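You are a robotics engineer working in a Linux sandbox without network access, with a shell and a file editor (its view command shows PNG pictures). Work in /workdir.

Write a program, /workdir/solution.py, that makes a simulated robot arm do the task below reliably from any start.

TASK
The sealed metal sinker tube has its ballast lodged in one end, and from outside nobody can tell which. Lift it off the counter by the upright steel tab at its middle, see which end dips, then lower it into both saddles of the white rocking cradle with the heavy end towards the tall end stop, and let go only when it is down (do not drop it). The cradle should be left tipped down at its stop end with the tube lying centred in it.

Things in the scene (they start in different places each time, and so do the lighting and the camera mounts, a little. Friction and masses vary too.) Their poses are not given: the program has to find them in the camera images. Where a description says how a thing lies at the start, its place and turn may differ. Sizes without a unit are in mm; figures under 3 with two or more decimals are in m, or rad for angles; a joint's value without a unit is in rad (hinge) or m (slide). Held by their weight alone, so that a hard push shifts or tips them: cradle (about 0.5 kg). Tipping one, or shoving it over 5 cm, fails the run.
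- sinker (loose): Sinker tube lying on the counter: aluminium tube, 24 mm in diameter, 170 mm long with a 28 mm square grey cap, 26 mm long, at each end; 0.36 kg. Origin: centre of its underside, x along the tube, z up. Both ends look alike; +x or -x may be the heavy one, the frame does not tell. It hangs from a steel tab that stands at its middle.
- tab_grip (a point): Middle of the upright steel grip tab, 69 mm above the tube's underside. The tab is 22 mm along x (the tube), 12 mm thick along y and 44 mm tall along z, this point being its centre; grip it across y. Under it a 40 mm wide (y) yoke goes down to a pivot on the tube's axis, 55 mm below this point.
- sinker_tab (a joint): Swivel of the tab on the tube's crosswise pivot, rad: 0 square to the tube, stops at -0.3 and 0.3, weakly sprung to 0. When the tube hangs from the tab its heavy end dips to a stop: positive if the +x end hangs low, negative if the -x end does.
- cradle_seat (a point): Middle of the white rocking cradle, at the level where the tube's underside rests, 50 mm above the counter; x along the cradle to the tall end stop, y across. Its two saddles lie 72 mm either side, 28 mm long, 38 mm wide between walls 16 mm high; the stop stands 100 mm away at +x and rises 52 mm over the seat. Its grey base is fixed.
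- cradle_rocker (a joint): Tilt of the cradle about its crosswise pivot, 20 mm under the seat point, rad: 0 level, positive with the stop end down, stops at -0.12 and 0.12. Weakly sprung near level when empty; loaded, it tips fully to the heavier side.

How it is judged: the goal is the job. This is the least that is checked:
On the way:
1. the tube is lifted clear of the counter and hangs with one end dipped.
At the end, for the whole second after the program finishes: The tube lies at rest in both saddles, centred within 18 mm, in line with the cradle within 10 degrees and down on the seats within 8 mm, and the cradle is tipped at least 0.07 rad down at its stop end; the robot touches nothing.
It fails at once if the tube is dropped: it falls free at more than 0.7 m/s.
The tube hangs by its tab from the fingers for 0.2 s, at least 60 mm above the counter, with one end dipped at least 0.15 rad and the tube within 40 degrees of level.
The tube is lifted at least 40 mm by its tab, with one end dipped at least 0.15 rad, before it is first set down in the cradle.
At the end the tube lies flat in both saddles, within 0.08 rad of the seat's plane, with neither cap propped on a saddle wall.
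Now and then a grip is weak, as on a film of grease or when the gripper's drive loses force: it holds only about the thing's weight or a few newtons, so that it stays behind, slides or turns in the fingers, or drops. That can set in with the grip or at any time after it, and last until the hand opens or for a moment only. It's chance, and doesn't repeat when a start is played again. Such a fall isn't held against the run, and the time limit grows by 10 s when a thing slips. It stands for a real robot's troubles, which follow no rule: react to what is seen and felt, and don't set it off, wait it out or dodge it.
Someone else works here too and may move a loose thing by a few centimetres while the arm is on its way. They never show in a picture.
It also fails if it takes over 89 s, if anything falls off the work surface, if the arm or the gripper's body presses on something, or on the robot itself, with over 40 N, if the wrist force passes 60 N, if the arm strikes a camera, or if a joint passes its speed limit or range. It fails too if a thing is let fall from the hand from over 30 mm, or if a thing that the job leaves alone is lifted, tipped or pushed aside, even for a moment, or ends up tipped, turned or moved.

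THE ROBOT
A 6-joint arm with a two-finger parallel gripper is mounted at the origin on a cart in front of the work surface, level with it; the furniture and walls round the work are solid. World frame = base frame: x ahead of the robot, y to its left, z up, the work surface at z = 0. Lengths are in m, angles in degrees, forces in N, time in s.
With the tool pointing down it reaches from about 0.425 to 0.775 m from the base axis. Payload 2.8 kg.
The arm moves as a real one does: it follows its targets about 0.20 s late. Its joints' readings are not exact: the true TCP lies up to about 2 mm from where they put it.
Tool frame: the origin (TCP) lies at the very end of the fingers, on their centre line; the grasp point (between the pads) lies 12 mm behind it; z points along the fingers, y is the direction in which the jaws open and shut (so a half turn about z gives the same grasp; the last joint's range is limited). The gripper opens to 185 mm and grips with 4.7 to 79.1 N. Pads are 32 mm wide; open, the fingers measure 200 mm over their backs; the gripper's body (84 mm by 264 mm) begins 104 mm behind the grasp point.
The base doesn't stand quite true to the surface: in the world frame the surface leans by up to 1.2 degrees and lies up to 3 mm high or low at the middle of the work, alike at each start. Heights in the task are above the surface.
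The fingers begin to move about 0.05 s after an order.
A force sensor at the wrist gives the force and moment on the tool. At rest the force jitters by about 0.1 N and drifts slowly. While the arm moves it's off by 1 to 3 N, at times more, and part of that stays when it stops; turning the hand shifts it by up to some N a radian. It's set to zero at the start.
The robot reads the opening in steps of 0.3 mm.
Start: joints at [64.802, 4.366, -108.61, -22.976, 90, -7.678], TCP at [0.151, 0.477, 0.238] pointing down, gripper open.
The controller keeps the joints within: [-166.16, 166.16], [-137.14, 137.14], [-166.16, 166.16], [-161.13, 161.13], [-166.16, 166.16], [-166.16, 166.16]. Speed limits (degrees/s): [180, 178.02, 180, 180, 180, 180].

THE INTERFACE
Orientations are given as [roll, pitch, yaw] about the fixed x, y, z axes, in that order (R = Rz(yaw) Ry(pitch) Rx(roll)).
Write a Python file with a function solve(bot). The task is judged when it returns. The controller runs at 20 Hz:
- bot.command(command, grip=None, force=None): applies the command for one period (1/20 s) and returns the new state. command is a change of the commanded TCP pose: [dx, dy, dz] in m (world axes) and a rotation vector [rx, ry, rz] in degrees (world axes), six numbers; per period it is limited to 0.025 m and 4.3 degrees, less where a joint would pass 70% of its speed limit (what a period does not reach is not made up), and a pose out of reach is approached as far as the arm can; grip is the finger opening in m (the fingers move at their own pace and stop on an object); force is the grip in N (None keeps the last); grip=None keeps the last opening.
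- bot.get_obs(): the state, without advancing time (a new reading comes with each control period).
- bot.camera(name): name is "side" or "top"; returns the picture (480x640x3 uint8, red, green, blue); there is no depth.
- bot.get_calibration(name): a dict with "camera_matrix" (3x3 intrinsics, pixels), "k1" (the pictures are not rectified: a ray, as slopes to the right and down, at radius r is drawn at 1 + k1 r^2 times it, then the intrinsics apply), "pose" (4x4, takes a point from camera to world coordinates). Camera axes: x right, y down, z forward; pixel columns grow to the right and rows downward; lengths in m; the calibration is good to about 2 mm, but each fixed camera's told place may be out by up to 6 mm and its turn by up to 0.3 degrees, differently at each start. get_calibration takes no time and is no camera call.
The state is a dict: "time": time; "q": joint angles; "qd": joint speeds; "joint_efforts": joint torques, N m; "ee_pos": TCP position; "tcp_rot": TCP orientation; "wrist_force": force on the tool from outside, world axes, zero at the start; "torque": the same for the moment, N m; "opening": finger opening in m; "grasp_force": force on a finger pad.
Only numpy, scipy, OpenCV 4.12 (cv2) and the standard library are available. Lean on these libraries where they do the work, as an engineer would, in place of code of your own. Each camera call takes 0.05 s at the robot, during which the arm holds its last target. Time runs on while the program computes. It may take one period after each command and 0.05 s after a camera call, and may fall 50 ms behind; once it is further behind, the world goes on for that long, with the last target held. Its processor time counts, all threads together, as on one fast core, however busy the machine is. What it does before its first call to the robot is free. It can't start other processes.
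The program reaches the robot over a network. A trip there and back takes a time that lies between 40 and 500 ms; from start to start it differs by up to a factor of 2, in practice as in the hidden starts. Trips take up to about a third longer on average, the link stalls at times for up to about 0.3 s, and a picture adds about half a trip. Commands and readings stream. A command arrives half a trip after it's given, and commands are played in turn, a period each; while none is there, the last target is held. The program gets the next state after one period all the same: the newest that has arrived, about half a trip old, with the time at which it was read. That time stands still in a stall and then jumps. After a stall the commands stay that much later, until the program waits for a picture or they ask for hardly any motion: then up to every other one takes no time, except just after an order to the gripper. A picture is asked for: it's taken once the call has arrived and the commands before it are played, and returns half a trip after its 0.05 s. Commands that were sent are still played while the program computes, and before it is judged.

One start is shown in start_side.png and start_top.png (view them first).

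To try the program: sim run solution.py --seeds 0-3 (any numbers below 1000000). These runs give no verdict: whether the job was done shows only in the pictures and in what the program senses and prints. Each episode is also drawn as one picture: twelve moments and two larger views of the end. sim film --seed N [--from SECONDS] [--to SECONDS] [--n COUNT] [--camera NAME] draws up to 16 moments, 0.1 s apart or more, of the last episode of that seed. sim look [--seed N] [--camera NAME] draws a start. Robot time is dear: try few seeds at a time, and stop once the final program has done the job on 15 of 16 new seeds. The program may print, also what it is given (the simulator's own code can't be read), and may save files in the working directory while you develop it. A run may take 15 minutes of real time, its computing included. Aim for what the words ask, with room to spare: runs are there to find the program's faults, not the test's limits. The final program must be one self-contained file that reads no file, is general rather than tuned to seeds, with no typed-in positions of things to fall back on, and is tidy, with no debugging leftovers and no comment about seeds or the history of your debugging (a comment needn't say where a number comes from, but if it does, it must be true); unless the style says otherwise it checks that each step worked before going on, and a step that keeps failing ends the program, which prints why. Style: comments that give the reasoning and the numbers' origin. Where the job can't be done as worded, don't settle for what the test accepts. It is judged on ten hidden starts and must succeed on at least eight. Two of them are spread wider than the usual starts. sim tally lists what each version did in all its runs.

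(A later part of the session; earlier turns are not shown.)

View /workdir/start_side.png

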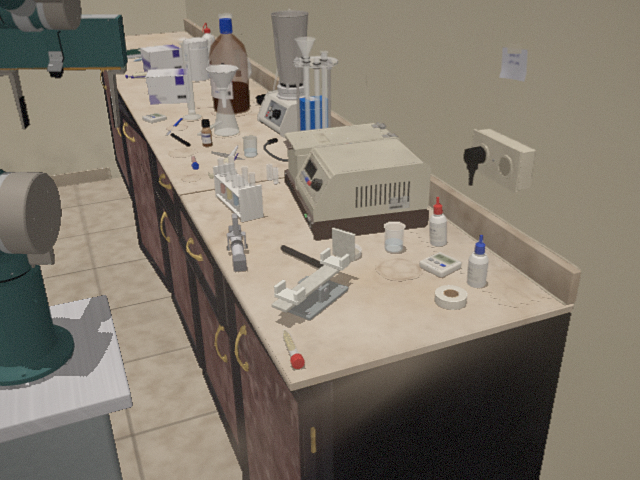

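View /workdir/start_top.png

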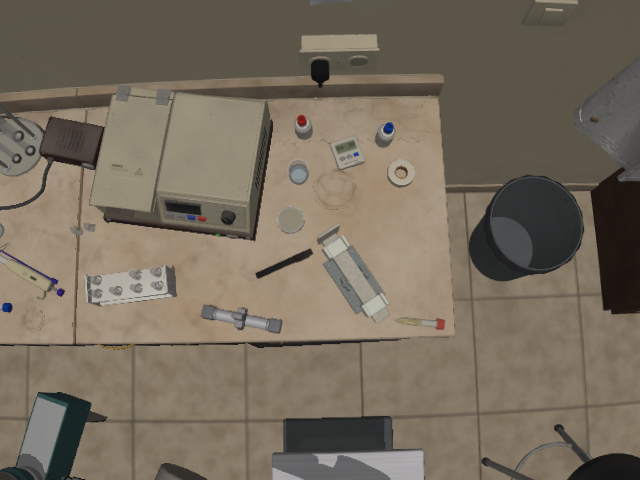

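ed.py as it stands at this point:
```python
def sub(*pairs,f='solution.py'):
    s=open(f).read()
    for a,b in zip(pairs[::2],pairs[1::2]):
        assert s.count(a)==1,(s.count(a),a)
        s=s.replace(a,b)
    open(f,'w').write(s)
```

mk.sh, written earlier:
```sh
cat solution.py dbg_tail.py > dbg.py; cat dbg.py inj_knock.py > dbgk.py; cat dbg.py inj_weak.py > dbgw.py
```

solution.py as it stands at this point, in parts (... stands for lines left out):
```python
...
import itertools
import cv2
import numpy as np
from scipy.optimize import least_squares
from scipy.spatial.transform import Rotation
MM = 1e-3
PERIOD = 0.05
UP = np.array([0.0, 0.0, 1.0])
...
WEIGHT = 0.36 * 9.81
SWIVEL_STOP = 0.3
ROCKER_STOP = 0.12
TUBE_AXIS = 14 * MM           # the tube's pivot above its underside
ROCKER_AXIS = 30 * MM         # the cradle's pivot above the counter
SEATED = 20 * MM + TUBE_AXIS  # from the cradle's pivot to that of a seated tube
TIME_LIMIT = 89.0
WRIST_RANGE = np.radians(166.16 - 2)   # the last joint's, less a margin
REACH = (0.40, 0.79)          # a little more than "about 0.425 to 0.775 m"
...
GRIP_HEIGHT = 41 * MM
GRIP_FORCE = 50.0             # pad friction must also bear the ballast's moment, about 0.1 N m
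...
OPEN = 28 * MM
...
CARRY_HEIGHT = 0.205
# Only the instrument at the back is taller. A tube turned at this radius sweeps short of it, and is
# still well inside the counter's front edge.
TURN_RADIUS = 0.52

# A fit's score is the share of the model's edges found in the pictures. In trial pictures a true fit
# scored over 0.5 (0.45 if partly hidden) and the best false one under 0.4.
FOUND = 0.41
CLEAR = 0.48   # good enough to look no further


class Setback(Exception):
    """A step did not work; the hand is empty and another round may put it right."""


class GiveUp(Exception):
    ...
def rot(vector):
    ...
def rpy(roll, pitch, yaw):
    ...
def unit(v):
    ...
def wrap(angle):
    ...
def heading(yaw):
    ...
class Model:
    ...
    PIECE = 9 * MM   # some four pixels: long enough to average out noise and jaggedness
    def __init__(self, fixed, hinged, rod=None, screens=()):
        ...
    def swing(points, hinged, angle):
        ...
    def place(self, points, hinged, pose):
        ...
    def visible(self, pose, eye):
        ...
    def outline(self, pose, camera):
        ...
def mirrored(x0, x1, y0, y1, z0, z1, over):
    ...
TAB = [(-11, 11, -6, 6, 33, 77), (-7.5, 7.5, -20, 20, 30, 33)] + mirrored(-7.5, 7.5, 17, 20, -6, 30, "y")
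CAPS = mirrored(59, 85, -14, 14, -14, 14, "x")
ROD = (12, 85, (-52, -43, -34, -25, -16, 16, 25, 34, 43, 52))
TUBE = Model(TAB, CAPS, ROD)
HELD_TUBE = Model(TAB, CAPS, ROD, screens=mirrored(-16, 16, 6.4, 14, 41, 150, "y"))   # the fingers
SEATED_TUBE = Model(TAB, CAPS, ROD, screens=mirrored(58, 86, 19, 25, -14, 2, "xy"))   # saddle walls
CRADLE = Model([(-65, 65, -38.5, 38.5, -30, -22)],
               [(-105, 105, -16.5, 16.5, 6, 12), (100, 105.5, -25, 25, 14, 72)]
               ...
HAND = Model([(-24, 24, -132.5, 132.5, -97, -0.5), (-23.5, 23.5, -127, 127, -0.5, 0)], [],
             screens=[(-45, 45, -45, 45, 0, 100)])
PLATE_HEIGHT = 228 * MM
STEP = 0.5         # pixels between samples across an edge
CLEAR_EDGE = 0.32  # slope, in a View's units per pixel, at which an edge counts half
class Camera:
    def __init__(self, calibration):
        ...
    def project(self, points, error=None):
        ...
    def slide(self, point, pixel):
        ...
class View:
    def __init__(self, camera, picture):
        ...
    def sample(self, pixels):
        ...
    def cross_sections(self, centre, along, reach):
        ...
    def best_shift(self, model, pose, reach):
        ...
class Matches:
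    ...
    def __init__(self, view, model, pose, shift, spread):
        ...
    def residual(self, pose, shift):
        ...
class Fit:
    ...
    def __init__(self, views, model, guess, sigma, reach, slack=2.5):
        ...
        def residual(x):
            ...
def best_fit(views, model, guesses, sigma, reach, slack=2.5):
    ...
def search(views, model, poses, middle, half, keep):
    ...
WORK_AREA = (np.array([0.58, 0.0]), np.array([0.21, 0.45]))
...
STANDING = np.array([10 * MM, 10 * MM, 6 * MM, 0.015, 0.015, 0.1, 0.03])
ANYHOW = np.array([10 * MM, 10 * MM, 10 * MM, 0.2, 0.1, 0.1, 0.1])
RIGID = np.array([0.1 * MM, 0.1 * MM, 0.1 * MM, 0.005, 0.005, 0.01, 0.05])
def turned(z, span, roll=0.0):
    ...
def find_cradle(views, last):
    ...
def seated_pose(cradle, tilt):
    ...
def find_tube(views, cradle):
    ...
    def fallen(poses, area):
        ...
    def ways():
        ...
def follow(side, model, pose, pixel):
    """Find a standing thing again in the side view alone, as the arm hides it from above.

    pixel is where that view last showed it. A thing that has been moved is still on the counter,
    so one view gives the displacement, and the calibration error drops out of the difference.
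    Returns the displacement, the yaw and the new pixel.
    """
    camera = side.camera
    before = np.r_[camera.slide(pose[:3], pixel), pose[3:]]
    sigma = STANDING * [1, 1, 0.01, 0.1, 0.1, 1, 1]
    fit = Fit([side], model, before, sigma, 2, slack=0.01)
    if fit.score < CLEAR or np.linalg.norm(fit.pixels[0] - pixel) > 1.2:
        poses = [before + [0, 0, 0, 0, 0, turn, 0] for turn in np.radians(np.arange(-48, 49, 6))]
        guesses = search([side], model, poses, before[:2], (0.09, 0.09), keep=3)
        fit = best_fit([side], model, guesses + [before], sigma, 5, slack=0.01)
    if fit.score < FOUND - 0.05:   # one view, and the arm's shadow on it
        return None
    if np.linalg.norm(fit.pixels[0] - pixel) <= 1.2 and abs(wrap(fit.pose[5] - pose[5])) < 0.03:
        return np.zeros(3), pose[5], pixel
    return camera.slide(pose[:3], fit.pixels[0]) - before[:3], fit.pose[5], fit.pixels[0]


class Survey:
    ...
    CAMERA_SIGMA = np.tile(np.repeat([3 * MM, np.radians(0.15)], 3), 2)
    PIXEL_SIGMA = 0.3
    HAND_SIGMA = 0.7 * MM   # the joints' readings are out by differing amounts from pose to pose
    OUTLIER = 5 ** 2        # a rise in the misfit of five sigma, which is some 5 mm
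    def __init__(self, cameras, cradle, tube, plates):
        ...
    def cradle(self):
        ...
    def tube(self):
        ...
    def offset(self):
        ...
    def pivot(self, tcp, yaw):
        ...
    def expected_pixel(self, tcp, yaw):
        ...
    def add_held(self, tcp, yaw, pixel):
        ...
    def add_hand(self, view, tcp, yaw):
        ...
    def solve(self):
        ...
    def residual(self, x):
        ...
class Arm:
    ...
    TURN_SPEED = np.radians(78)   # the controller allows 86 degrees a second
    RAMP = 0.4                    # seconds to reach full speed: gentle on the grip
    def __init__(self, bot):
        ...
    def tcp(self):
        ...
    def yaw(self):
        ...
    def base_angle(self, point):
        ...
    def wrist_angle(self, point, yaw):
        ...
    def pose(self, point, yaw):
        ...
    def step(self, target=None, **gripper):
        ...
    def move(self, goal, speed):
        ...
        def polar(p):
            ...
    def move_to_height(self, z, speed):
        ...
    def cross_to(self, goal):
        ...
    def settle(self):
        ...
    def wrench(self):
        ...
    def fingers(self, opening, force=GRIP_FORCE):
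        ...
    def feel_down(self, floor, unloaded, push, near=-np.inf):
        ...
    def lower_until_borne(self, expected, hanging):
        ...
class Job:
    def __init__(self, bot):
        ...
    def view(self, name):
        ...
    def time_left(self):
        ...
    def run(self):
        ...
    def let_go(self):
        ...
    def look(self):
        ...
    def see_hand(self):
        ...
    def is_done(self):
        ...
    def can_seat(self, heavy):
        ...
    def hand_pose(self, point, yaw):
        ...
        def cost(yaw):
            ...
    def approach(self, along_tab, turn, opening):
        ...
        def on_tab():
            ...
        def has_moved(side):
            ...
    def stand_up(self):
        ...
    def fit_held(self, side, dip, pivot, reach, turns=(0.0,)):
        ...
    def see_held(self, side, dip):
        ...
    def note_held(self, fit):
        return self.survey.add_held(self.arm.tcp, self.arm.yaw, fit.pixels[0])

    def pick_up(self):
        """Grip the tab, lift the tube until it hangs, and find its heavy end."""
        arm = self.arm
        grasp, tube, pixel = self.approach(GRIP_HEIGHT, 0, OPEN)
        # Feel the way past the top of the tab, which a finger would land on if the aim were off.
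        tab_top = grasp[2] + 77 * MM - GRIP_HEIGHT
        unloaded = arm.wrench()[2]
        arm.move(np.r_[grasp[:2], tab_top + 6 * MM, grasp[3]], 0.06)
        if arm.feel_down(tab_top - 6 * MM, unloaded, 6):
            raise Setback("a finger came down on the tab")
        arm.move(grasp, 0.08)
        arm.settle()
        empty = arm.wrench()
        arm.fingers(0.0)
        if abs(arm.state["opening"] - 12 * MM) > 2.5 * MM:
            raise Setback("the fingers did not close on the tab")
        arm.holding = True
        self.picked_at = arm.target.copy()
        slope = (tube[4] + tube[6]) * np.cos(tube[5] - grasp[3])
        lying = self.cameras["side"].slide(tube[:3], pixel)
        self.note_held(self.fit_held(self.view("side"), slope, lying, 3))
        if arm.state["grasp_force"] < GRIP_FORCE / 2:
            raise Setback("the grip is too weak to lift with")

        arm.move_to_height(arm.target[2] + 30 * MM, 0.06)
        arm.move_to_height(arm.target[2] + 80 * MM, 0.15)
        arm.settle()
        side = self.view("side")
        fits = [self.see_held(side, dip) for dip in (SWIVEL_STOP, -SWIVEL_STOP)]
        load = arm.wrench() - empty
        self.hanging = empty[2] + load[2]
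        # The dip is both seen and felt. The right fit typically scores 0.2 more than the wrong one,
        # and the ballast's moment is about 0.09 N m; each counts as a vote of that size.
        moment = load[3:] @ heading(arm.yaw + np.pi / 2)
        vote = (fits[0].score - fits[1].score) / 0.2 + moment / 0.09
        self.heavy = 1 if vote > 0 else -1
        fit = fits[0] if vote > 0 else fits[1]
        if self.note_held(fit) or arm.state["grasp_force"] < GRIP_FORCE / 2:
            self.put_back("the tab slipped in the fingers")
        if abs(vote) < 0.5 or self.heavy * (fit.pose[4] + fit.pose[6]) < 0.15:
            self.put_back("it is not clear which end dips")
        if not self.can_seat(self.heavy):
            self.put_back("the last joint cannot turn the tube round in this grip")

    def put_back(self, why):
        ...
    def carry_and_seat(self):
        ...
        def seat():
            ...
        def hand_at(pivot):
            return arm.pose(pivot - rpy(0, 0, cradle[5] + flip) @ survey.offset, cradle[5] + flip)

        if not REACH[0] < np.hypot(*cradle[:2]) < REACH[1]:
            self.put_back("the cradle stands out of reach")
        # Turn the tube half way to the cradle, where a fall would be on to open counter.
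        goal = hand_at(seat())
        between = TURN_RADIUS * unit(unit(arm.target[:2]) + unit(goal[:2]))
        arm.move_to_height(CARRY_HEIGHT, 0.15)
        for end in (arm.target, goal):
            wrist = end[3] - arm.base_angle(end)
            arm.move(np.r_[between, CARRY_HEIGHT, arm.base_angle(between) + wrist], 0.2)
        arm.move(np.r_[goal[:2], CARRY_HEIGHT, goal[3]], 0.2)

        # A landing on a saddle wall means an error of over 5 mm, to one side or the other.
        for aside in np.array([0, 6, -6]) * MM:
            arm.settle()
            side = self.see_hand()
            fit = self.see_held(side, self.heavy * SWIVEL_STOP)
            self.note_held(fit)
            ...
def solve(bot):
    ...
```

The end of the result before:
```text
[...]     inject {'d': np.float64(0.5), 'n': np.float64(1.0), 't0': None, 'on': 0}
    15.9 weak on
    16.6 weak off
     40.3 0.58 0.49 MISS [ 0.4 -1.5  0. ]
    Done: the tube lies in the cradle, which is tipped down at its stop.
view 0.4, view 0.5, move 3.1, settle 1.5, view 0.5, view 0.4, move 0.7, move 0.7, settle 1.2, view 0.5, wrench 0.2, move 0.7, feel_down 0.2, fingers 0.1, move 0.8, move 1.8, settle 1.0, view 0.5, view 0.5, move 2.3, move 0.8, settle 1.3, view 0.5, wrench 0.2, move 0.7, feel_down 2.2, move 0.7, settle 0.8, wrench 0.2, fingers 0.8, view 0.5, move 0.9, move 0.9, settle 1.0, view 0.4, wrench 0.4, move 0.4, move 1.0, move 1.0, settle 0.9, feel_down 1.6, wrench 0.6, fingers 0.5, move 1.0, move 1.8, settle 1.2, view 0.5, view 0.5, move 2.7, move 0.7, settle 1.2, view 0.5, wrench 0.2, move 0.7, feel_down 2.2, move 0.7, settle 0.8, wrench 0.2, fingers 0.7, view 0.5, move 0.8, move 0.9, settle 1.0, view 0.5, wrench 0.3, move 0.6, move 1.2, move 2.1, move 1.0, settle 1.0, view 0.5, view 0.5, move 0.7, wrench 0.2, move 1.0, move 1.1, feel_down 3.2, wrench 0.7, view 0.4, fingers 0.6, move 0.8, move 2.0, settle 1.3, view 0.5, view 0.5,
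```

```bash
cd /workdir; grep -A16 "^seed 18: r" r2.txt; python3 - <<'E'
import pickle,numpy as np
np.set_printoptions(precision=4,suppress=True,linewidth=220)
L=pickle.load(open('data/run263111.pkl','rb'))
for t,o in L['log']:
    if 6.5<o['time']<11.2 or 16<o['time']<22 and int(o['time']*20)%4==0: print('%.2f'%o['time'],t,o['ee_pos'],o['wrist_force'].round(1),round(o['grasp_force'],1))
E
```

```text
seed 18: ran (76.64 s, 2.95 s of it while the program computed)
  peaks (forces smoothed over 0.04 s; joint_speed as a share of its limit): {'wrist_N': 14.75, 'joint_speed': 0.43}; upsets: ['sinker was moved 35 mm at 4.4 s']
  printed:
    tag 263111
      0.0 look cradle [ 0.59  -0.042  0.028  0.008 -0.008 -0.028 -0.026] 0.68 tube [ 0.603  0.149  0.013 -0.002  0.013  2.687  0.008] 0.58
      5.4 add_hand None 1 off [ -0.  -0. -41.] cradle [588.  -48.2  37.1] chi2 2.3
      5.4 add_hand None 2 off [ -0.  -0. -41.] cradle [590.  -48.9  29. ] chi2 5.0
          follow (array([31.9, 19.2,  0. ]), np.float64(-0.024))
          follow (array([0., 0., 0.]), np.float64(0.0))
    At 10 s: a finger came down on the tab.
     14.0 look cradle [ 0.59  -0.042  0.028  0.01  -0.011 -0.028 -0.024] 0.68 tube [ 0.633  0.165  0.013 -0.006  0.006  2.686  0.014] 0.58
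          follow (array([0., 0., 0.]), np.float64(0.0))
     25.4 add_held False 2 off [  0.3   0.1 -40.2] cradle [589.7 -49.2  29.3] chi2 5.3
     28.6 see_held 0.35 turn 0.02 sw 0.30 stray [-1. -2.]
     28.6 see_held 0.52 turn -0.01 sw -0.29 stray [0.2 0. ]
     29.4 add_held False 2 off [  0.6   0.  -40.5] cradle [589.8 -49.1  29.1] chi2 5.5
     35.0 lower_until_borne True dz -0.6 F 11.7
6.57 [ 0.6035  0.1474  0.2058 -0.4558] [0.6014 0.1465 0.2058] [ 2.9  0.6 -0. ] 0.0
6.62 [ 0.6076  0.149   0.2057 -0.4589] [0.6014 0.1465 0.2058] [ 2.9  0.5 -0.1] 0.0
6.68 [ 0.6117  0.1506  0.2056 -0.4619] [0.6014 0.1465 0.2058] [ 2.9  0.4 -0.1] 0.0
6.73 [ 0.6159  0.1523  0.2055 -0.4649] [0.6014 0.1465 0.2058] [ 2.8  0.4 -0.1] 0.0
6.79 [ 0.62    0.1539  0.2054 -0.468 ] [0.6014 0.1465 0.2058] [ 3.   0.5 -0.1] 0.0
6.84 [ 0.6241  0.1555  0.2053 -0.471 ] [0.6014 0.1465 0.2058] [ 2.8  0.5 -0. ] 0.0
6.84 [ 0.6282  0.1572  0.2052 -0.4741] [0.6014 0.1465 0.2058] [ 2.8  0.5 -0. ] 0.0
6.89 [ 0.6324  0.1588  0.2051 -0.4771] [0.6014 0.1465 0.2058] [2.9 0.6 0. ] 0.0
6.97 [ 0.6344  0.1596  0.205  -0.4786] [0.602  0.1466 0.2058] [ 2.   0.4 -0.1] 0.0
7.03 [ 0.6344  0.1596  0.2035 -0.4786] [0.6036 0.1468 0.2058] [ 1.7  0.4 -0.4] 0.0
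7.06 [ 0.6344  0.1596  0.2006 -0.4786] [0.6053 0.1471 0.2059] [ 2.2  0.6 -0.3] 0.0
7.11 [ 0.6344  0.1596  0.1963 -0.4786] [0.6085 0.1475 0.2059] [ 2.8  0.6 -0.4] 0.0
7.18 [ 0.6344  0.1596  0.1905 -0.4786] [0.6132 0.1484 0.2057] [ 3.   0.6 -0.2] 0.0
7.23 [ 0.6344  0.1596  0.1832 -0.4786] [0.6161 0.1495 0.2053] [ 2.3  0.8 -0.1] 0.0
7.28 [ 0.6344  0.1596  0.1745 -0.4786] [0.6193 0.1511 0.2051] [2.2 0.5 0.1] 0.0
7.34 [ 0.6344  0.1596  0.1643 -0.4786] [0.6234 0.1531 0.205 ] [ 3.3  0.5 -0.4] 0.0
7.39 [ 0.6344  0.1596  0.1527 -0.4786] [0.6271 0.1546 0.205 ] [ 3.3  1.2 -0.5] 0.0
7.42 [ 0.6344  0.1596  0.1426 -0.4786] [0.6293 0.1556 0.2049] [3.3 1.  0.3] 0.0
7.47 [ 0.6344  0.1596  0.1339 -0.4786] [0.6318 0.1567 0.2044] [3.8 1.2 0.5] 0.0
7.53 [ 0.6344  0.1596  0.1266 -0.4786] [0.6328 0.1576 0.2025] [3.4 0.8 1.4] 0.0
7.58 [ 0.6344  0.1596  0.1208 -0.4786] [0.6332 0.1582 0.2001] [ 2.2  0.4 -0.7] 0.0
7.61 [ 0.6344  0.1596  0.1164 -0.4786] [0.6343 0.1586 0.1994] [3.2 1.1 0.9] 0.0
7.66 [ 0.6344  0.1596  0.1135 -0.4786] [0.6361 0.1591 0.1968] [3.7 0.6 2.2] 0.0
7.71 [ 0.6344  0.1596  0.1121 -0.4786] [0.6366 0.1594 0.1916] [3.2 1.4 1.4] 0.0
7.78 [ 0.6344  0.1596  0.1121 -0.4786] [0.6367 0.1596 0.1817] [3.  0.8 0.8] 0.0
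7.83 [ 0.6344  0.1596  0.1121 -0.4786] [0.6367 0.1596 0.1711] [3.8 0.4 0.5] 0.0
7.88 [ 0.6344  0.1596  0.1121 -0.4786] [0.6365 0.1596 0.1612] [3.5 1.  0.2] 0.0
7.93 [ 0.6344  0.1596  0.1121 -0.4786] [0.6362 0.1596 0.1514] [ 3.1  0.1 -0.3] 0.0
7.98 [ 0.6344  0.1596  0.1121 -0.4786] [0.6358 0.1595 0.1423] [ 3.4  0.7 -1.4] 0.0
8.02 [ 0.6344  0.1596  0.1121 -0.4786] [0.6356 0.1595 0.1368] [ 3.6  0.3 -0.8] 0.0
8.07 [ 0.6344  0.1596  0.1121 -0.4786] [0.6353 0.1594 0.1297] [ 3.3  0.8 -1.1] 0.0
8.13 [ 0.6344  0.1596  0.1121 -0.4786] [0.6351 0.1594 0.1224] [ 2.8  0.5 -0.6] 0.0
8.18 [ 0.6344  0.1596  0.1121 -0.4786] [0.635  0.1594 0.1186] [ 3.1  1.1 -0.7] 0.0
8.19 [ 0.6344  0.1596  0.1121 -0.4786] [0.635  0.1594 0.1181] [ 2.7  0.9 -0.5] 0.0
8.22 [ 0.6344  0.1596  0.1121 -0.4786] [0.6349 0.1594 0.1168] [ 2.8  0.2 -0.8] 0.1
8.27 [ 0.6344  0.1596  0.1121 -0.4786] [0.6349 0.1593 0.1151] [ 2.6  0.3 -0. ] 0.2
8.38 [ 0.6344  0.1596  0.1121 -0.4786] [0.6352 0.1594 0.1139] [ 2.2 -0.6  1.4] 0.7
8.40 [ 0.6344  0.1596  0.1121 -0.4786] [0.6352 0.1594 0.1139] [ 2.2 -0.8  1.7] 0.8
8.45 [ 0.6344  0.1596  0.1121 -0.4786] [0.6352 0.1594 0.1138] [ 2.4 -0.8  1.7] 0.8
8.52 [ 0.6344  0.1596  0.1121 -0.4786] [0.6352 0.1594 0.1135] [ 3.  -0.9  1.7] 0.8
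8.57 [ 0.6344  0.1596  0.1121 -0.4786] [0.6351 0.1594 0.1133] [ 3.1 -0.7  1.4] 0.7
8.64 [ 0.6344  0.1596  0.1121 -0.4786] [0.6349 0.1593 0.1128] [ 3.1 -0.2  0.9] 0.4
8.68 [ 0.6344  0.1596  0.1121 -0.4786] [0.6348 0.1593 0.1126] [ 3.2 -0.3  0.7] 0.4
8.72 [ 0.6344  0.1596  0.1121 -0.4786] [0.6347 0.1594 0.1124] [ 3.1 -0.8  1.3] 0.7
8.77 [ 0.6344  0.1596  0.1121 -0.4786] [0.6347 0.1594 0.1124] [ 3.2 -1.3  1.7] 1.0
8.83 [ 0.6344  0.1596  0.1121 -0.4786] [0.6347 0.1595 0.1124] [ 3.2 -1.3  1.8] 1.0
8.88 [ 0.6344  0.1596  0.1121 -0.4786] [0.6347 0.1594 0.1124] [ 3.1 -1.4  1.9] 1.0
9.43 [ 0.6347  0.1594  0.1124 -0.479 ] [0.6342 0.1595 0.1118] [ 3.8 -1.5  1.7] 1.0
9.49 [ 0.6347  0.1594  0.1124 -0.479 ] [0.6342 0.1595 0.1118] [ 3.8 -1.5  1.7] 1.0
9.54 [ 0.6347  0.1594  0.1124 -0.479 ] [0.6342 0.1595 0.1117] [ 3.7 -1.6  1.6] 1.0
9.59 [ 0.6347  0.1594  0.1124 -0.479 ] [0.6343 0.1595 0.1118] [ 3.8 -1.6  1.6] 1.0
9.63 [ 0.6347  0.1595  0.1121 -0.479 ] [0.6342 0.1596 0.1118] [ 3.7 -1.6  1.7] 1.0
9.64 [ 0.6347  0.1595  0.1114 -0.479 ] [0.6342 0.1595 0.1118] [ 3.8 -1.6  1.9] 1.0
9.69 [ 0.6347  0.1595  0.1105 -0.479 ] [0.6342 0.1595 0.1118] [ 3.7 -1.5  1.5] 1.0
9.77 [ 0.6347  0.1595  0.1091 -0.479 ] [0.6342 0.1595 0.1118] [ 3.8 -1.6  1.6] 1.0
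9.82 [ 0.6346  0.1595  0.1075 -0.4789] [0.6342 0.1595 0.1118] [ 3.8 -1.5  1.6] 1.0
9.87 [ 0.6346  0.1595  0.1055 -0.4789] [0.6343 0.1595 0.1118] [ 3.7 -1.5  1.7] 1.0
9.92 [ 0.6346  0.1595  0.1033 -0.4788] [0.6343 0.1595 0.1118] [ 3.7 -1.6  1.7] 1.0
9.97 [ 0.6345  0.1596  0.101  -0.4788] [0.6342 0.1595 0.1118] [ 3.8 -1.4  1.7] 1.0
10.03 [ 0.6345  0.1596  0.099  -0.4787] [0.6343 0.1596 0.1118] [ 3.5 -1.7  2. ] 1.1
10.08 [ 0.6345  0.1596  0.0974 -0.4787] [0.6344 0.1596 0.1116] [ 1.9 -2.1  3.7] 1.5
10.12 [ 0.6345  0.1596  0.096  -0.4787] [0.6345 0.1596 0.1114] [ 2.1 -2.3  3.7] 1.6
10.17 [ 0.6344  0.1596  0.0951 -0.4787] [0.6345 0.1595 0.1107] [ 1.8 -3.   4.2] 2.0
10.22 [ 0.6344  0.1596  0.0944 -0.4787] [0.6346 0.1595 0.1096] [ 1.6 -4.2  5.3] 2.6
10.28 [ 0.6344  0.1596  0.0941 -0.4786] [0.6348 0.1595 0.1084] [ 1.2 -5.7  6.6] 3.3
10.33 [ 0.6344  0.1596  0.0941 -0.4786] [0.635  0.1594 0.1067] [ 1.1 -6.3  7.6] 3.8
10.38 [ 0.6344  0.1596  0.0941 -0.4786] [0.6351 0.1593 0.105 ] [ 1.2 -6.9  8.2] 4.1
10.43 [ 0.6344  0.1596  0.1043 -0.4786] [0.6351 0.1592 0.1033] [ 1.5 -7.4  8.6] 4.3
10.48 [ 0.6344  0.1596  0.1043 -0.4786] [0.6352 0.1592 0.1016] [ 1.7 -8.1  9.1] 4.6
10.53 [ 0.6344  0.1596  0.1057 -0.4786] [0.6352 0.1591 0.1   ] [ 1.6 -8.4  9.2] 4.8
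10.58 [ 0.6344  0.1596  0.1085 -0.4786] [0.6352 0.159  0.0986] [ 1.4 -8.7  9.8] 5.0
10.62 [ 0.6344  0.1596  0.1126 -0.4786] [0.6352 0.159  0.0978] [ 1.7 -8.7 10. ] 5.1
10.67 [ 0.6344  0.1596  0.1182 -0.4786] [0.6352 0.159  0.0968] [ 1.3 -9.  10.4] 5.3
10.75 [ 0.6344  0.1596  0.1252 -0.4786] [0.6353 0.1589 0.0959] [ 2.1 -9.3 10.4] 5.3
10.79 [ 0.6344  0.1596  0.1336 -0.4786] [0.6352 0.1589 0.0959] [ 2.  -9.4  9.7] 5.3
10.82 [ 0.6344  0.1596  0.1434 -0.4786] [0.6351 0.1589 0.0959] [ 6.6 -8.4  7.4] 4.3
10.88 [ 0.6344  0.1596  0.1546 -0.4786] [0.6337 0.1589 0.0955] [ 4.6 -2.3  1.1] 1.3
10.94 [ 0.6344  0.1596  0.1658 -0.4786] [0.6313 0.1591 0.0954] [ 3.   0.3 -1.5] 0.1
11.00 [ 0.6344  0.1596  0.1756 -0.4786] [0.6304 0.1594 0.0975] [ 2.8  0.2 -2. ] 0.1
11.05 [ 0.6344  0.1596  0.184  -0.4786] [0.6307 0.1596 0.1013] [ 3.   0.2 -1.5] 0.2
11.09 [ 0.6344  0.1596  0.191  -0.4786] [0.6313 0.1597 0.1056] [ 3.3 -0.  -0.9] 0.2
11.14 [ 0.6344  0.1596  0.1966 -0.4786] [0.6321 0.1598 0.1118] [ 3.2  0.4 -1.1] 0.1
11.18 [ 0.6344  0.1596  0.2008 -0.4786] [0.6326 0.1599 0.1177] [ 3.1 -0.3 -0.3] 0.0
16.24 [0.3862 0.414  0.2233 0.5153] [0.2024 0.4703 0.2325] [-0.2  0.3 -0.4] 0.0
16.43 [0.4525 0.3721 0.2191 0.2935] [0.2647 0.4585 0.2286] [-0.   1.5  0.7] 0.0
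16.63 [0.5142 0.3198 0.2149 0.0716] [0.3341 0.4355 0.2245] [1.1 0.7 0.2] 0.0
16.84 [ 0.5825  0.2404  0.2097 -0.2058] [0.406  0.4006 0.2209] [ 1.   1.4 -1. ] 0.0
17.04 [ 0.6134  0.1931  0.207  -0.3514] [0.4715 0.356  0.2173] [ 0.9  1.6 -0.5] 0.0
17.24 [ 0.6319  0.1595  0.2051 -0.4485] [0.5314 0.3005 0.2132] [ 3.1  1.7 -0.2] 0.0
17.43 [ 0.6331  0.157   0.1963 -0.4554] [0.58   0.2418 0.2093] [ 3.8  0.9 -0.2] 0.0
17.63 [ 0.6331  0.157   0.1646 -0.4554] [0.6168 0.1844 0.2058] [ 3.9  0.1 -0.8] 0.0
17.83 [ 0.6331  0.157   0.1271 -0.4554] [0.6291 0.1612 0.2028] [ 1.9  0.4 -0.4] 0.0
18.04 [ 0.6331  0.157   0.1127 -0.4554] [0.6344 0.1587 0.1884] [3.5 0.4 1.2] 0.0
18.22 [ 0.6331  0.157   0.1127 -0.4554] [0.634  0.1584 0.1565] [2.6 0.3 1.1] 0.0
18.43 [ 0.6331  0.157   0.1127 -0.4554] [0.6328 0.1582 0.1237] [ 2.7  0.4 -1.2] 0.0
18.62 [ 0.6331  0.157   0.1127 -0.4554] [0.633  0.1576 0.1148] [ 3.1  0.6 -0.1] 0.0
18.82 [ 0.6331  0.157   0.1127 -0.4554] [0.6333 0.1571 0.1139] [ 2.9  0.7 -0. ] 0.0
19.03 [ 0.6331  0.157   0.1127 -0.4554] [0.633  0.1569 0.1131] [ 3.   0.8 -0.1] 0.0
19.20 [ 0.6331  0.157   0.1127 -0.4554] [0.6329 0.1568 0.1128] [3.2 0.8 0. ] 0.0
20.02 [ 0.6328  0.1568  0.1127 -0.4544] [0.6328 0.1568 0.1127] [3.  0.9 0.1] 0.0
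20.20 [ 0.6329  0.1568  0.1095 -0.4546] [0.6328 0.1568 0.1127] [3.  0.7 0.1] 0.0
20.41 [ 0.633   0.1569  0.1014 -0.455 ] [0.6328 0.157  0.1127] [3.1 0.9 0.1] 0.0
20.62 [ 0.6331  0.157   0.0956 -0.4553] [0.6329 0.1569 0.1111] [ 2.7  0.8 -0.1] 0.0
20.81 [ 0.6331  0.157   0.0947 -0.4554] [0.633  0.157  0.1055] [3.4 0.5 0.1] 0.0
20.83 [ 0.6331  0.157   0.0947 -0.4554] [0.633  0.157  0.1045] [ 3.3  0.8 -0.3] 0.0
21.43 [ 0.6331  0.157   0.0904 -0.4554] [0.6332 0.157  0.0948] [3.1 0.6 0.1] 0.0
21.61 [ 0.6331  0.157   0.0896 -0.4554] [0.6332 0.157  0.0936] [3.1 0.6 0. ] 0.0
21.83 [ 0.6331  0.157   0.0869 -0.4554] [0.633  0.157  0.0909] [ 3.2  0.6 -0.1] 0.0
```

```bash
cd /workdir; cat > inj_weak.py <<'E'

# dev only: slacken the jaws for a few periods at some time after closing
_PLAN={'292362':(.5,24),'278162':(2.6,1),'293494':(6,1),'294607':(12.5,1),'268538':(2.8,2),'276301':(7,2)}
def _inject(s,k,st={}):
    j=s.job; t=j.arm.state['time']
    if not st:
        d,n=_PLAN['%06d'%int(_L['cal']['top']['pose'][0,3]*1e6)]; st.update(d=d,n=n,t0=None,on=0)
    if st['t0'] is None and j.arm.holding: st['t0']=t
    if st['t0'] is not None:
        if st['on']==0 and t>st['t0']+st['d']: st['on']=1; print('%.1f weak on'%t); return dict(k,grip=.0123)
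        if st['on']==1:
            st['n']-=1
            if st['n']==0: st['on']=2; return dict(k,grip=0.)
    return k
E
sh mk.sh; sim run dbgw.py --seeds 1-6 >r3.txt; grep -v -e add_hand -e follow r3.txt
```

```text
seed 1: ran (64.81 s, 3.1 s of it while the program computed)
  peaks (forces smoothed over 0.04 s; joint_speed as a share of its limit): {'wrist_N': 13.07, 'joint_speed': 0.43}
  printed:
    tag 292362
      0.0 look cradle [ 0.631 -0.112  0.03   0.001 -0.006  0.059 -0.028] 0.67 tube [0.486 0.186 0.01  0.007 0.002 1.234 0.   ] 0.53
     16.0 add_held False 2 off [  0.3   0.1 -40.3] cradle [ 632.1 -113.7   29. ] chi2 5.3
    16.6 weak on
    At 18 s: the tube slipped out of the fingers.
     22.0 look cradle [ 0.631 -0.112  0.03   0.    -0.008  0.059 -0.025] 0.67 tube [ 0.483  0.186  0.011  0.     0.005  1.235 -0.003] 0.53
     34.5 add_held False 2 off [  0.3   0.2 -40.3] cradle [ 632.1 -113.7   29. ] chi2 5.6
     38.3 see_held 0.52 turn -0.00 sw 0.28 stray [ 0.3 -0.3]
     38.3 see_held 0.61 turn 0.01 sw -0.29 stray [-0.  -0.3]
     39.3 add_held False 2 off [  0.3   0.1 -39.7] cradle [ 632.1 -113.7   29.2] chi2 5.9
     46.6 see_held 0.54 turn -0.01 sw -0.28 stray [-0.5 -0.4]
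     46.6 add_held False 4 off [  0.5  -0.1 -39.2] cradle [ 632.1 -114.1   29.3] chi2 7.1
     54.5 lower_until_borne True dz 1.5 F 15.2
     54.5 see_held 0.50 turn -0.00 sw -0.12 stray [0.2 0.3]
     54.5 add_held False 4 off [  0.5   0.  -39.4] cradle [ 632.  -114.    29.4] chi2 7.4
     61.3 look cradle [ 0.631 -0.111  0.028  0.004 -0.01   0.059  0.112] 0.57 tube [ 0.644 -0.108  0.052 -0.051  0.096  0.054  0.017] 0.51 MISS [ 2.6 -2.9  1.6]
    Done: the tube lies in the cradle, which is tipped down at its stop.
seed 2: ran (42.91 s, 1.36 s of it while the program computed)
  peaks (forces smoothed over 0.04 s; joint_speed as a share of its limit): {'wrist_N': 9.79, 'joint_speed': 0.43}; upsets: ['sinker was moved 19 mm at 6.4 s']
  printed:
    tag 278162
      0.0 look cradle [ 0.551 -0.103  0.033 -0.006 -0.01   6.013 -0.031] 0.67 tube [ 0.538  0.163  0.014 -0.015  0.012  1.672  0.009] 0.54
     17.6 add_held False 1 off [ -2.8  -0.1 -38.5] cradle [ 549.7 -104.5   30.4] chi2 3.2
    20.2 weak on
     20.9 see_held 0.38 turn -0.01 sw 0.29 stray [-0.1 -2.3]
     20.9 see_held 0.36 turn -0.01 sw -0.32 stray [-0.7 -3.1]
     21.8 add_held False 1 off [ -3.8  -0.  -34. ] cradle [ 549.3 -106.2   32.8] chi2 16.5
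     27.2 see_held 0.49 turn 0.02 sw 0.34 stray [-2.2  3.3]
     27.2 add_held True 3 off [ -5.8  -0.  -41.3] cradle [ 549.4 -104.4   30.8] chi2 18.7
     34.8 lower_until_borne True dz 0.6 F 13.0
     34.8 see_held 0.50 turn 0.02 sw 0.08 stray [ 0.3 -0. ]
     34.8 add_held False 3 off [ -5.5  -0.  -41.4] cradle [ 549.4 -104.3   30.8] chi2 19.0
     40.2 look cradle [ 0.552 -0.1    0.033 -0.003 -0.012  6.014  0.112] 0.57 tube [ 0.559 -0.098  0.064 -0.004  0.081  5.993  0.009] 0.50 MISS [1.9 1.  0.1]
    Done: the tube lies in the cradle, which is tipped down at its stop.
seed 3: ran (39.42 s, 1.48 s of it while the program computed)
  peaks (forces smoothed over 0.04 s; joint_speed as a share of its limit): {'wrist_N': 9.25, 'joint_speed': 0.24}; upsets: ['sinker was moved 25 mm at 2.9 s']
  printed:
    tag 293494
      0.0 look cradle [ 0.622 -0.117  0.03  -0.    -0.006  0.284 -0.025] 0.67 tube [ 0.471  0.236  0.01  -0.001 -0.003  0.835  0.008] 0.57
     14.1 add_held False 2 off [  1.2  -0.3 -41.2] cradle [ 621.  -117.1   32. ] chi2 2.6
     17.7 see_held 0.52 turn 0.00 sw 0.30 stray [ 0.1 -0.5]
     17.7 see_held 0.29 turn 0.02 sw -0.27 stray [-0.1  0.4]
     18.6 add_held False 2 off [  1.6  -0.2 -40.4] cradle [ 620.8 -117.    32.2] chi2 3.6
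    20.2 weak on
     23.6 see_held 0.49 turn 0.02 sw 0.33 stray [-0.9  1.5]
     23.6 add_held False 4 off [  0.7  -0.1 -43.4] cradle [ 621.4 -117.4   30.6] chi2 11.3
     31.1 lower_until_borne True dz 0.7 F 12.4
     31.1 see_held 0.42 turn 0.01 sw 0.10 stray [-0.3  0.5]
     31.1 add_held False 4 off [  0.2  -0.1 -43.8] cradle [ 621.4 -117.4   30.8] chi2 12.3
     36.5 look cradle [ 0.623 -0.116  0.031  0.001 -0.005  0.284  0.111] 0.54 tube [ 0.627 -0.119  0.062 -0.006  0.1    0.285  0.01 ] 0.49 MISS [-0.1 -1.7 -0.3]
    Done: the tube lies in the cradle, which is tipped down at its stop.
seed 4: ran (37.81 s, 1.72 s of it while the program computed)
  peaks (forces smoothed over 0.04 s; joint_speed as a share of its limit): {'wrist_N': 4.37, 'joint_speed': 0.43}
  printed:
    tag 294607
      0.0 look cradle [ 0.559 -0.119  0.027  0.001 -0.01   0.128 -0.027] 0.66 tube [0.502 0.199 0.01  0.004 0.009 2.784 0.007] 0.60
     15.8 add_held False 2 off [  0.2  -0.1 -41.2] cradle [ 561.6 -122.    27.5] chi2 3.5
     19.3 see_held 0.31 turn -0.00 sw 0.25 stray [ 0.1 -0.8]
     19.3 see_held 0.54 turn -0.00 sw -0.31 stray [ 0.2 -0.6]
     20.3 add_held False 2 off [  0.5   0.  -40.3] cradle [ 561.5 -122.1   27.9] chi2 4.4
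     26.2 see_held 0.51 turn -0.02 sw -0.33 stray [-1.1  0.2]
     26.2 add_held False 4 off [  1.6  -0.1 -39.6] cradle [ 562.5 -121.8   28.9] chi2 8.8
    28.4 weak on
    At 29 s: the tube slipped out of the fingers.
     34.8 look cradle [ 0.559 -0.118  0.027  0.004 -0.013  0.128  0.113] 0.58 tube [ 0.563 -0.121  0.058  0.001  0.109  0.128  0.001] 0.51 MISS [-2.7 -3.7 -1. ]
    Done: the tube lies in the cradle, which is tipped down at its stop.
seed 5: ran (65.16 s, 1.86 s of it while the program computed)
  peaks (forces smoothed over 0.04 s; joint_speed as a share of its limit): {'wrist_N': 10.72, 'joint_speed': 0.43}
  printed:
    tag 268538
      0.0 look cradle [ 0.496 -0.035  0.029  0.01  -0.01   5.742 -0.029] 0.66 tube [ 0.477  0.236  0.014 -0.013 -0.003  1.348  0.002] 0.60
     16.3 add_held False 2 off [ -0.1   0.2 -41.4] cradle [497.9 -35.2  25.7] chi2 4.7
    19.2 weak on
     19.7 see_held 0.30 turn -0.00 sw 0.30 stray [1.1 3. ]
     19.7 see_held 0.39 turn -0.44 sw -0.27 stray [-7.5  1.4]
    At 21 s: the tube slipped out of the fingers.
     24.6 look cradle [ 0.496 -0.035  0.029  0.014 -0.015  5.741 -0.025] 0.66 tube [ 0.475  0.256  0.015 -0.009  0.011  1.29  -0.006] 0.58
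     37.4 add_held False 2 off [ -0.2   0.3 -40.7] cradle [498.2 -35.2  25.8] chi2 5.0
     41.2 see_held 0.50 turn 0.02 sw 0.30 stray [-0.2  0.6]
     41.2 see_held 0.61 turn 0.01 sw -0.26 stray [-0.1 -0.2]
     42.1 add_held False 2 off [ -0.2   0.2 -40.4] cradle [498.4 -35.3  25.9] chi2 5.4
     47.9 see_held 0.53 turn 0.03 sw -0.27 stray [ 0.5 -0.3]
     47.9 add_held False 4 off [ -1.5   0.1 -39.9] cradle [497.9 -36.2  26.5] chi2 7.7
     56.4 lower_until_borne True dz 0.5 F 14.2
     56.4 see_held 0.52 turn 0.02 sw -0.13 stray [0.3 0.1]
     56.4 add_held False 4 off [ -1.9   0.  -39.9] cradle [497.8 -36.2  26.6] chi2 8.1
     62.1 look cradle [ 0.496 -0.034  0.03   0.007 -0.017  5.74   0.114] 0.61 tube [ 0.5   -0.036  0.063  0.011  0.077  5.741  0.027] 0.60 MISS [2.6 0.4 0.3]
    Done: the tube lies in the cradle, which is tipped down at its stop.
seed 6: ran (70.22 s, 7.67 s of it while the program computed)
  peaks (forces smoothed over 0.04 s; joint_speed as a share of its limit): {'wrist_N': 7.73, 'joint_speed': 0.43}
  printed:
    tag 276301
      0.0 look cradle [ 0.667 -0.086  0.034 -0.004 -0.008  0.219 -0.025] 0.65 tube [ 0.583  0.079  0.015  0.004 -0.005  0.304  0.   ] 0.56
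     14.6 add_held False 2 off [  0.6  -0.1 -41.1] cradle [666.5 -89.6  32.2] chi2 1.6
     18.1 see_held 0.30 turn 0.00 sw 0.27 stray [ 0.2 -1. ]
     18.1 see_held 0.47 turn 0.01 sw -0.31 stray [-0.1  0.1]
     19.0 add_held False 2 off [  0.5  -0.  -41.5] cradle [666.6 -89.6  32. ] chi2 1.9
    21.6 weak on
    At 22 s: the tube slipped out of the fingers.
     27.0 look cradle [ 0.667 -0.086  0.035 -0.005 -0.011  0.229 -0.023] 0.65 tube [ 0.531 -0.017  0.017 -0.041 -0.023  1.864  0.055] 0.48
     41.8 add_held False 2 off [ -0.4   0.3 -40. ] cradle [665.5 -90.6  32.9] chi2 2.7
     45.2 see_held 0.28 turn 0.00 sw 0.32 stray [-0.3  0.4]
     45.2 see_held 0.54 turn -0.00 sw -0.29 stray [-0.1 -0.3]
     46.1 add_held False 2 off [ -0.5   0.1 -39.5] cradle [665.4 -90.7  33.1] chi2 2.9
     51.1 see_held 0.53 turn 0.00 sw -0.28 stray [0.1 0.1]
     51.1 add_held False 4 off [ -0.7   0.1 -40. ] cradle [665.3 -90.5  32.6] chi2 3.9
     58.4 lower_until_borne True dz -0.4 F 11.1
     58.4 see_held 0.45 turn -0.01 sw -0.11 stray [-0.   0.1]
     58.4 add_held False 4 off [ -0.7   0.1 -40.1] cradle [665.3 -90.5  32.6] chi2 4.0
     64.9 look cradle [ 0.667 -0.086  0.035 -0.003 -0.008  0.238  0.109] 0.55 tube [ 0.673 -0.087  0.066 -0.007  0.099  0.23   0.011] 0.47 MISS [ 1.1 -0.5 -0.9]
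    Done: the tube lies in the cradle, which is tipped down at its stop.
seed 1 drawn, picture: /workdir/pics/film_72_1.png
seed 2 drawn, picture: /workdir/pics/film_72_2.png
seed 3 drawn, picture: /workdir/pics/film_72_3.png
seed 4 drawn, picture: /workdir/pics/film_72_4.png
seed 5 drawn, picture: /workdir/pics/film_72_5.png
seed 6 drawn, picture: /workdir/pics/film_72_6.png
6 run
```

```bash
cd /workdir; grep -A8 "^seed 2: r" r3.txt | grep -e add_hand -e follow; python3 - <<'E'
from ed import sub
sub('''        return self.survey.add_held(self.arm.tcp, self.arm.yaw, fit.pixels[0])
''','''        """Pass a sighting on to the survey, unless it is too poor; tell if the tube has slipped."""
        usable = fit.score > DIM or not self.survey.sightings
        return usable and self.survey.add_held(self.arm.tcp, self.arm.yaw, fit.pixels[0])
''',
'''CLEAR = 0.48 ''','''DIM = 0.38     # enough in a single view, in the arm's shadow, near where the thing should be
CLEAR = 0.48 ''',
'''FOUND - 0.05:   # one view, and the arm's shadow on it''','DIM:',
'''            self.note_held(fit)
            # Any steeper''','''            if self.see_held(side, -self.heavy * SWIVEL_STOP).score > fit.score:
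                self.heavy = -self.heavy
                self.put_back("from this side the other end is seen to dip")
            self.note_held(fit)
            # Any steeper''',
'tab_top + 6 * MM','tab_top + 5 * MM','tab_top - 6 * MM','tab_top - 4 * MM')
E
cat > inj_misc.py <<'E'

# dev only: turned tab / wall landing / forced regrasp
_P={'293494':('turn',.22),'269926':('turn',.4),'294607':('wall',.009),'276301':('wall',-.009),'273569':('dead',0)}
_pu=Job.pick_up; _S={'n':0}
def _mode(): return _P['%06d'%int(_L['cal']['top']['pose'][0,3]*1e6)]
def _tilt(a,th):
    for _ in range(10): a.state=a.bot.command([0,0,0,*np.degrees(th/10)*heading(a.target[3]+np.pi/2)])
_fi=Arm.fingers
def _f(a,o,*p,**k):
    m,v=_mode()
    if m=='turn' and o==0 and _S['n']==0: _tilt(a,-v); a.settle(); _S['n']=1
    return _fi(a,o,*p,**k)
Arm.fingers=_f
_mh=Arm.move_to_height
def _m(a,z,s):
    _mh(a,z,s)
    if _S['n']==1 and s==.15: _S['n']=2; _tilt(a,_mode()[1])
Arm.move_to_height=_m
_cs=Job.carry_and_seat
def _c(j):
    m,v=_mode()
    if m=='wall':
        c=j.cradle.pose; d=v*heading(c[5]+np.pi/2); ray=j.survey.cradle-j.cameras['side'].position
        d=ray*v/(ray@heading(c[5]+np.pi/2)); d[2]=0; Survey.cradle=property(lambda s:s.x[12:15]+d)
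        try: _cs(j)
        finally: Survey.cradle=property(lambda s:s.x[12:15])
    else: _cs(j)
Job.carry_and_seat=_c
E
sh mk.sh; cat dbg.py inj_misc.py > dbgm.py; sim run dbgm.py --seeds 3,11,4,6 >r4.txt; grep -v -e add_hand -e follow r4.txt
```

```text
      4.6 add_hand None 0 off [ -0.  -0. -41.] cradle [ 551.5 -102.    34.9] chi2 0.5
      4.6 add_hand None 1 off [ -0.  -0. -41.] cradle [ 551.3 -102.3   28.7] chi2 2.4
          follow (array([0., 0., 0.]), np.float64(0.0))
          follow (array([16.8, -8.8,  0. ]), np.float64(-0.003))
seed 3: ran (46.75 s, 5.82 s of it while the program computed)
  peaks (forces smoothed over 0.04 s; joint_speed as a share of its limit): {'wrist_N': 8.26, 'joint_speed': 0.3}; upsets: ['sinker was moved 25 mm at 3.9 s']
  printed:
    tag 293494
      0.0 look cradle [ 0.622 -0.117  0.03  -0.    -0.006  0.284 -0.025] 0.67 tube [ 0.471  0.236  0.01  -0.001 -0.003  0.835  0.008] 0.57
     17.1 add_held False 2 off [  1.3  -0.2 -40.7] cradle [ 621.2 -117.4   32.1] chi2 2.5
     21.2 see_held 0.60 turn 0.18 sw 0.34 stray [-1.6  1. ]
     21.2 see_held 0.29 turn 0.00 sw -0.32 stray [-1.3  0.7]
     22.1 add_held False 2 off [ -0.9   0.5 -41.9] cradle [ 621.5 -118.    31.8] chi2 16.6
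     26.9 see_held 0.35 turn 0.29 sw 0.29 stray [-3.3  1.2]
     26.9 see_held 0.23 turn 0.02 sw -0.33 stray [-3.1  2.9]
     35.0 lower_until_borne True dz -2.3 F 11.6
     35.0 see_held 0.36 turn -0.00 sw 0.12 stray [-1.1 -0.8]
     40.7 look cradle [ 0.622 -0.117  0.031  0.001 -0.004  0.284  0.111] 0.54 tube [ 0.622 -0.12   0.062  0.003  0.208  0.308 -0.082] 0.48 MISS [-4.7 -0.5 -1.2]
    Done: the tube lies in the cradle, which is tipped down at its stop.
seed 11: ran (69.04 s, 2.08 s of it while the program computed)
  peaks (forces smoothed over 0.04 s; joint_speed as a share of its limit): {'wrist_N': 8.65, 'joint_speed': 0.57}
  printed:
    tag 269926
      0.0 look cradle [ 0.592 -0.022  0.032 -0.009  0.001  0.544 -0.029] 0.62 tube [ 0.49   0.275  0.012 -0.006 -0.002 -0.04  -0.011] 0.56
     16.5 add_held False 2 off [  0.2  -0.  -41.1] cradle [596.2 -24.7  29.8] chi2 6.3
     20.8 see_held 0.58 turn 0.32 sw 0.32 stray [-6.6 -0.7]
     20.8 see_held 0.27 turn -0.01 sw -0.31 stray [-2.4 -1.2]
     21.6 add_held True 2 off [-15.    0.  -37.8] cradle [596.2 -24.7  29.8] chi2 6.9
     27.4 lower_until_borne True dz -0.1 F 11.3
    At 27 s: the tab slipped in the fingers; it has been set down for a new grip.
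     31.8 look cradle [ 0.592 -0.022  0.033 -0.012  0.002  0.545 -0.03 ] 0.62 tube [ 0.479  0.276  0.011 -0.002  0.01  -0.023 -0.01 ] 0.52
     43.3 add_held False 2 off [ -0.3  -0.  -40.9] cradle [596.2 -24.7  29.7] chi2 6.2
     46.7 see_held 0.56 turn 0.02 sw 0.33 stray [-0.3 -0.2]
     46.7 see_held 0.23 turn -0.01 sw -0.30 stray [-1.1 -3.6]
     47.6 add_held False 2 off [ -0.9   0.  -40.9] cradle [596.1 -24.7  29.7] chi2 6.8
     53.0 see_held 0.49 turn 0.03 sw 0.31 stray [ 0.8 -0.6]
     53.0 see_held 0.34 turn 0.01 sw -0.30 stray [ 0.9 -3. ]
     53.0 add_held False 4 off [ -0.7  -0.3 -39.6] cradle [595.3 -23.9  30. ] chi2 10.5
     60.9 lower_until_borne True dz 0.4 F 12.0
     60.9 see_held 0.46 turn 0.02 sw 0.09 stray [ 0. -0.]
     60.9 add_held False 4 off [ -0.6  -0.2 -39.6] cradle [595.2 -23.9  30. ] chi2 10.6
     66.2 look cradle [ 0.593 -0.022  0.032 -0.013 -0.006  0.54   0.114] 0.54 tube [ 0.598 -0.018  0.064 -0.016  0.103  0.558  0.018] 0.52 MISS [ 1.9 -0.5 -0.7]
    Done: the tube lies in the cradle, which is tipped down at its stop.
seed 4: ran (60.23 s, 2.38 s of it while the program computed)
  peaks (forces smoothed over 0.04 s; joint_speed as a share of its limit): {'wrist_N': 18.29, 'joint_speed': 0.43}
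  printed:
    tag 294607
      0.0 look cradle [ 0.559 -0.119  0.027  0.001 -0.01   0.128 -0.027] 0.66 tube [0.502 0.199 0.01  0.004 0.009 2.784 0.007] 0.60
     15.2 add_held False 2 off [  0.3  -0.1 -41.2] cradle [ 561.6 -122.    27.5] chi2 3.6
     18.5 see_held 0.26 turn 0.01 sw 0.32 stray [ 0.4 -4.1]
     18.5 see_held 0.55 turn -0.00 sw -0.31 stray [ 0.2 -0.8]
     19.5 add_held False 2 off [  0.5   0.  -40.4] cradle [ 561.5 -122.1   27.9] chi2 4.3
     25.5 see_held 0.49 turn -0.00 sw -0.34 stray [-1.2 -0.1]
     25.5 see_held 0.25 turn -0.01 sw 0.27 stray [-1.   0.2]
     25.5 add_held False 4 off [  1.8  -0.2 -39.3] cradle [ 567.7 -112.1   28.9] chi2 9.4
     31.4 lower_until_borne True dz 15.3 F 18.7
     31.4 see_held 0.50 turn -0.03 sw -0.10 stray [-0.2  0.1]
     31.4 add_held False 4 off [  2.   -0.1 -39.3] cradle [ 567.8 -112.1   28.9] chi2 9.5
    The tube is not down in both saddles; trying again.
     34.0 see_held 0.46 turn -0.01 sw -0.32 stray [ 0.1 -0.3]
     34.0 see_held 0.26 turn 0.03 sw 0.29 stray [ 0.3 -1.2]
     34.0 add_held False 6 off [  2.   -0.1 -38.8] cradle [ 567.8 -112.1   29. ] chi2 10.9
     39.8 lower_until_borne True dz 15.6 F 17.6
     39.8 see_held 0.50 turn -0.02 sw -0.10 stray [0.2 0.1]
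     39.8 add_held False 6 off [  1.8   0.  -38.9] cradle [ 567.7 -112.1   29. ] chi2 11.0
    The tube is not down in both saddles; trying again.
     42.4 see_held 0.48 turn -0.01 sw -0.33 stray [-0.1 -0.3]
     42.4 see_held 0.27 turn 0.03 sw 0.27 stray [ 0.2 -0.6]
     42.4 add_held False 8 off [  2.   -0.1 -38.5] cradle [ 567.7 -112.    29.1] chi2 12.2
     50.7 lower_until_borne True dz 0.3 F 10.6
     50.7 see_held 0.47 turn -0.03 sw -0.08 stray [0.2 0.6]
     50.7 add_held False 8 off [  1.9   0.2 -39.1] cradle [ 567.7 -112.    29.3] chi2 13.6
     57.4 look cradle [ 0.557 -0.117  0.026  0.    -0.013  0.13   0.112] 0.60 tube [ 0.568 -0.113  0.056 -0.003  0.093  0.123  0.017] 0.49 MISS [ 7.7  3.  -0.2]
    Done: the tube lies in the cradle, which is tipped down at its stop.
seed 6: ran (52.48 s, 5.28 s of it while the program computed)
  peaks (forces smoothed over 0.04 s; joint_speed as a share of its limit): {'wrist_N': 18.41, 'joint_speed': 0.43}
  printed:
    tag 276301
      0.0 look cradle [ 0.667 -0.086  0.034 -0.004 -0.008  0.219 -0.025] 0.65 tube [ 0.583  0.079  0.015  0.004 -0.005  0.304  0.   ] 0.56
     13.9 add_held False 2 off [  0.8  -0.1 -40.9] cradle [666.5 -89.7  32.2] chi2 1.6
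     17.4 see_held 0.32 turn 0.00 sw 0.27 stray [ 0.1 -1.4]
     17.4 see_held 0.47 turn 0.01 sw -0.32 stray [-0.1  0.1]
     18.3 add_held False 2 off [  0.6  -0.  -41.3] cradle [666.6 -89.7  32. ] chi2 1.9
     24.7 see_held 0.54 turn -0.02 sw -0.30 stray [-0.1 -0.8]
     24.7 see_held 0.25 turn 0.01 sw 0.28 stray [-1.2  0.2]
     24.7 add_held False 4 off [  0.3  -0.3 -40.5] cradle [ 659.6 -100.5   31.7] chi2 4.7
     30.0 lower_until_borne True dz 16.2 F 19.1
     30.0 see_held 0.49 turn -0.02 sw -0.10 stray [-0.1 -0.1]
     30.0 add_held False 4 off [  0.4  -0.2 -40.3] cradle [ 659.7 -100.5   31.6] chi2 5.0
    The tube is not down in both saddles; trying again.
     32.5 see_held 0.53 turn -0.02 sw -0.31 stray [ 0.1 -0.6]
     32.5 see_held 0.29 turn -0.01 sw 0.34 stray [ 0.5 -2.8]
     32.5 add_held False 6 off [  0.3  -0.2 -39.9] cradle [ 659.6 -100.6   31.3] chi2 7.4
     40.0 lower_until_borne True dz 1.3 F 12.1
     40.0 see_held 0.46 turn -0.02 sw -0.10 stray [-0.2  0.6]
     40.0 add_held False 6 off [  0.7   0.  -40.5] cradle [ 659.5 -100.6   31.4] chi2 8.9
     46.7 look cradle [ 0.667 -0.086  0.035  0.002 -0.007  0.221  0.111] 0.53 tube [ 0.666 -0.09   0.067 -0.003  0.095  0.219  0.014] 0.48 MISS [-7.5 -3.1 -1. ]
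    Done: the tube lies in the cradle, which is tipped down at its stop.
seed 3 drawn, picture: /workdir/pics/film_76_3.png
seed 4 drawn, picture: /workdir/pics/film_76_4.png
seed 6 drawn, picture: /workdir/pics/film_76_6.png
seed 11 drawn, picture: /workdir/pics/film_76_11.png
4 run
```

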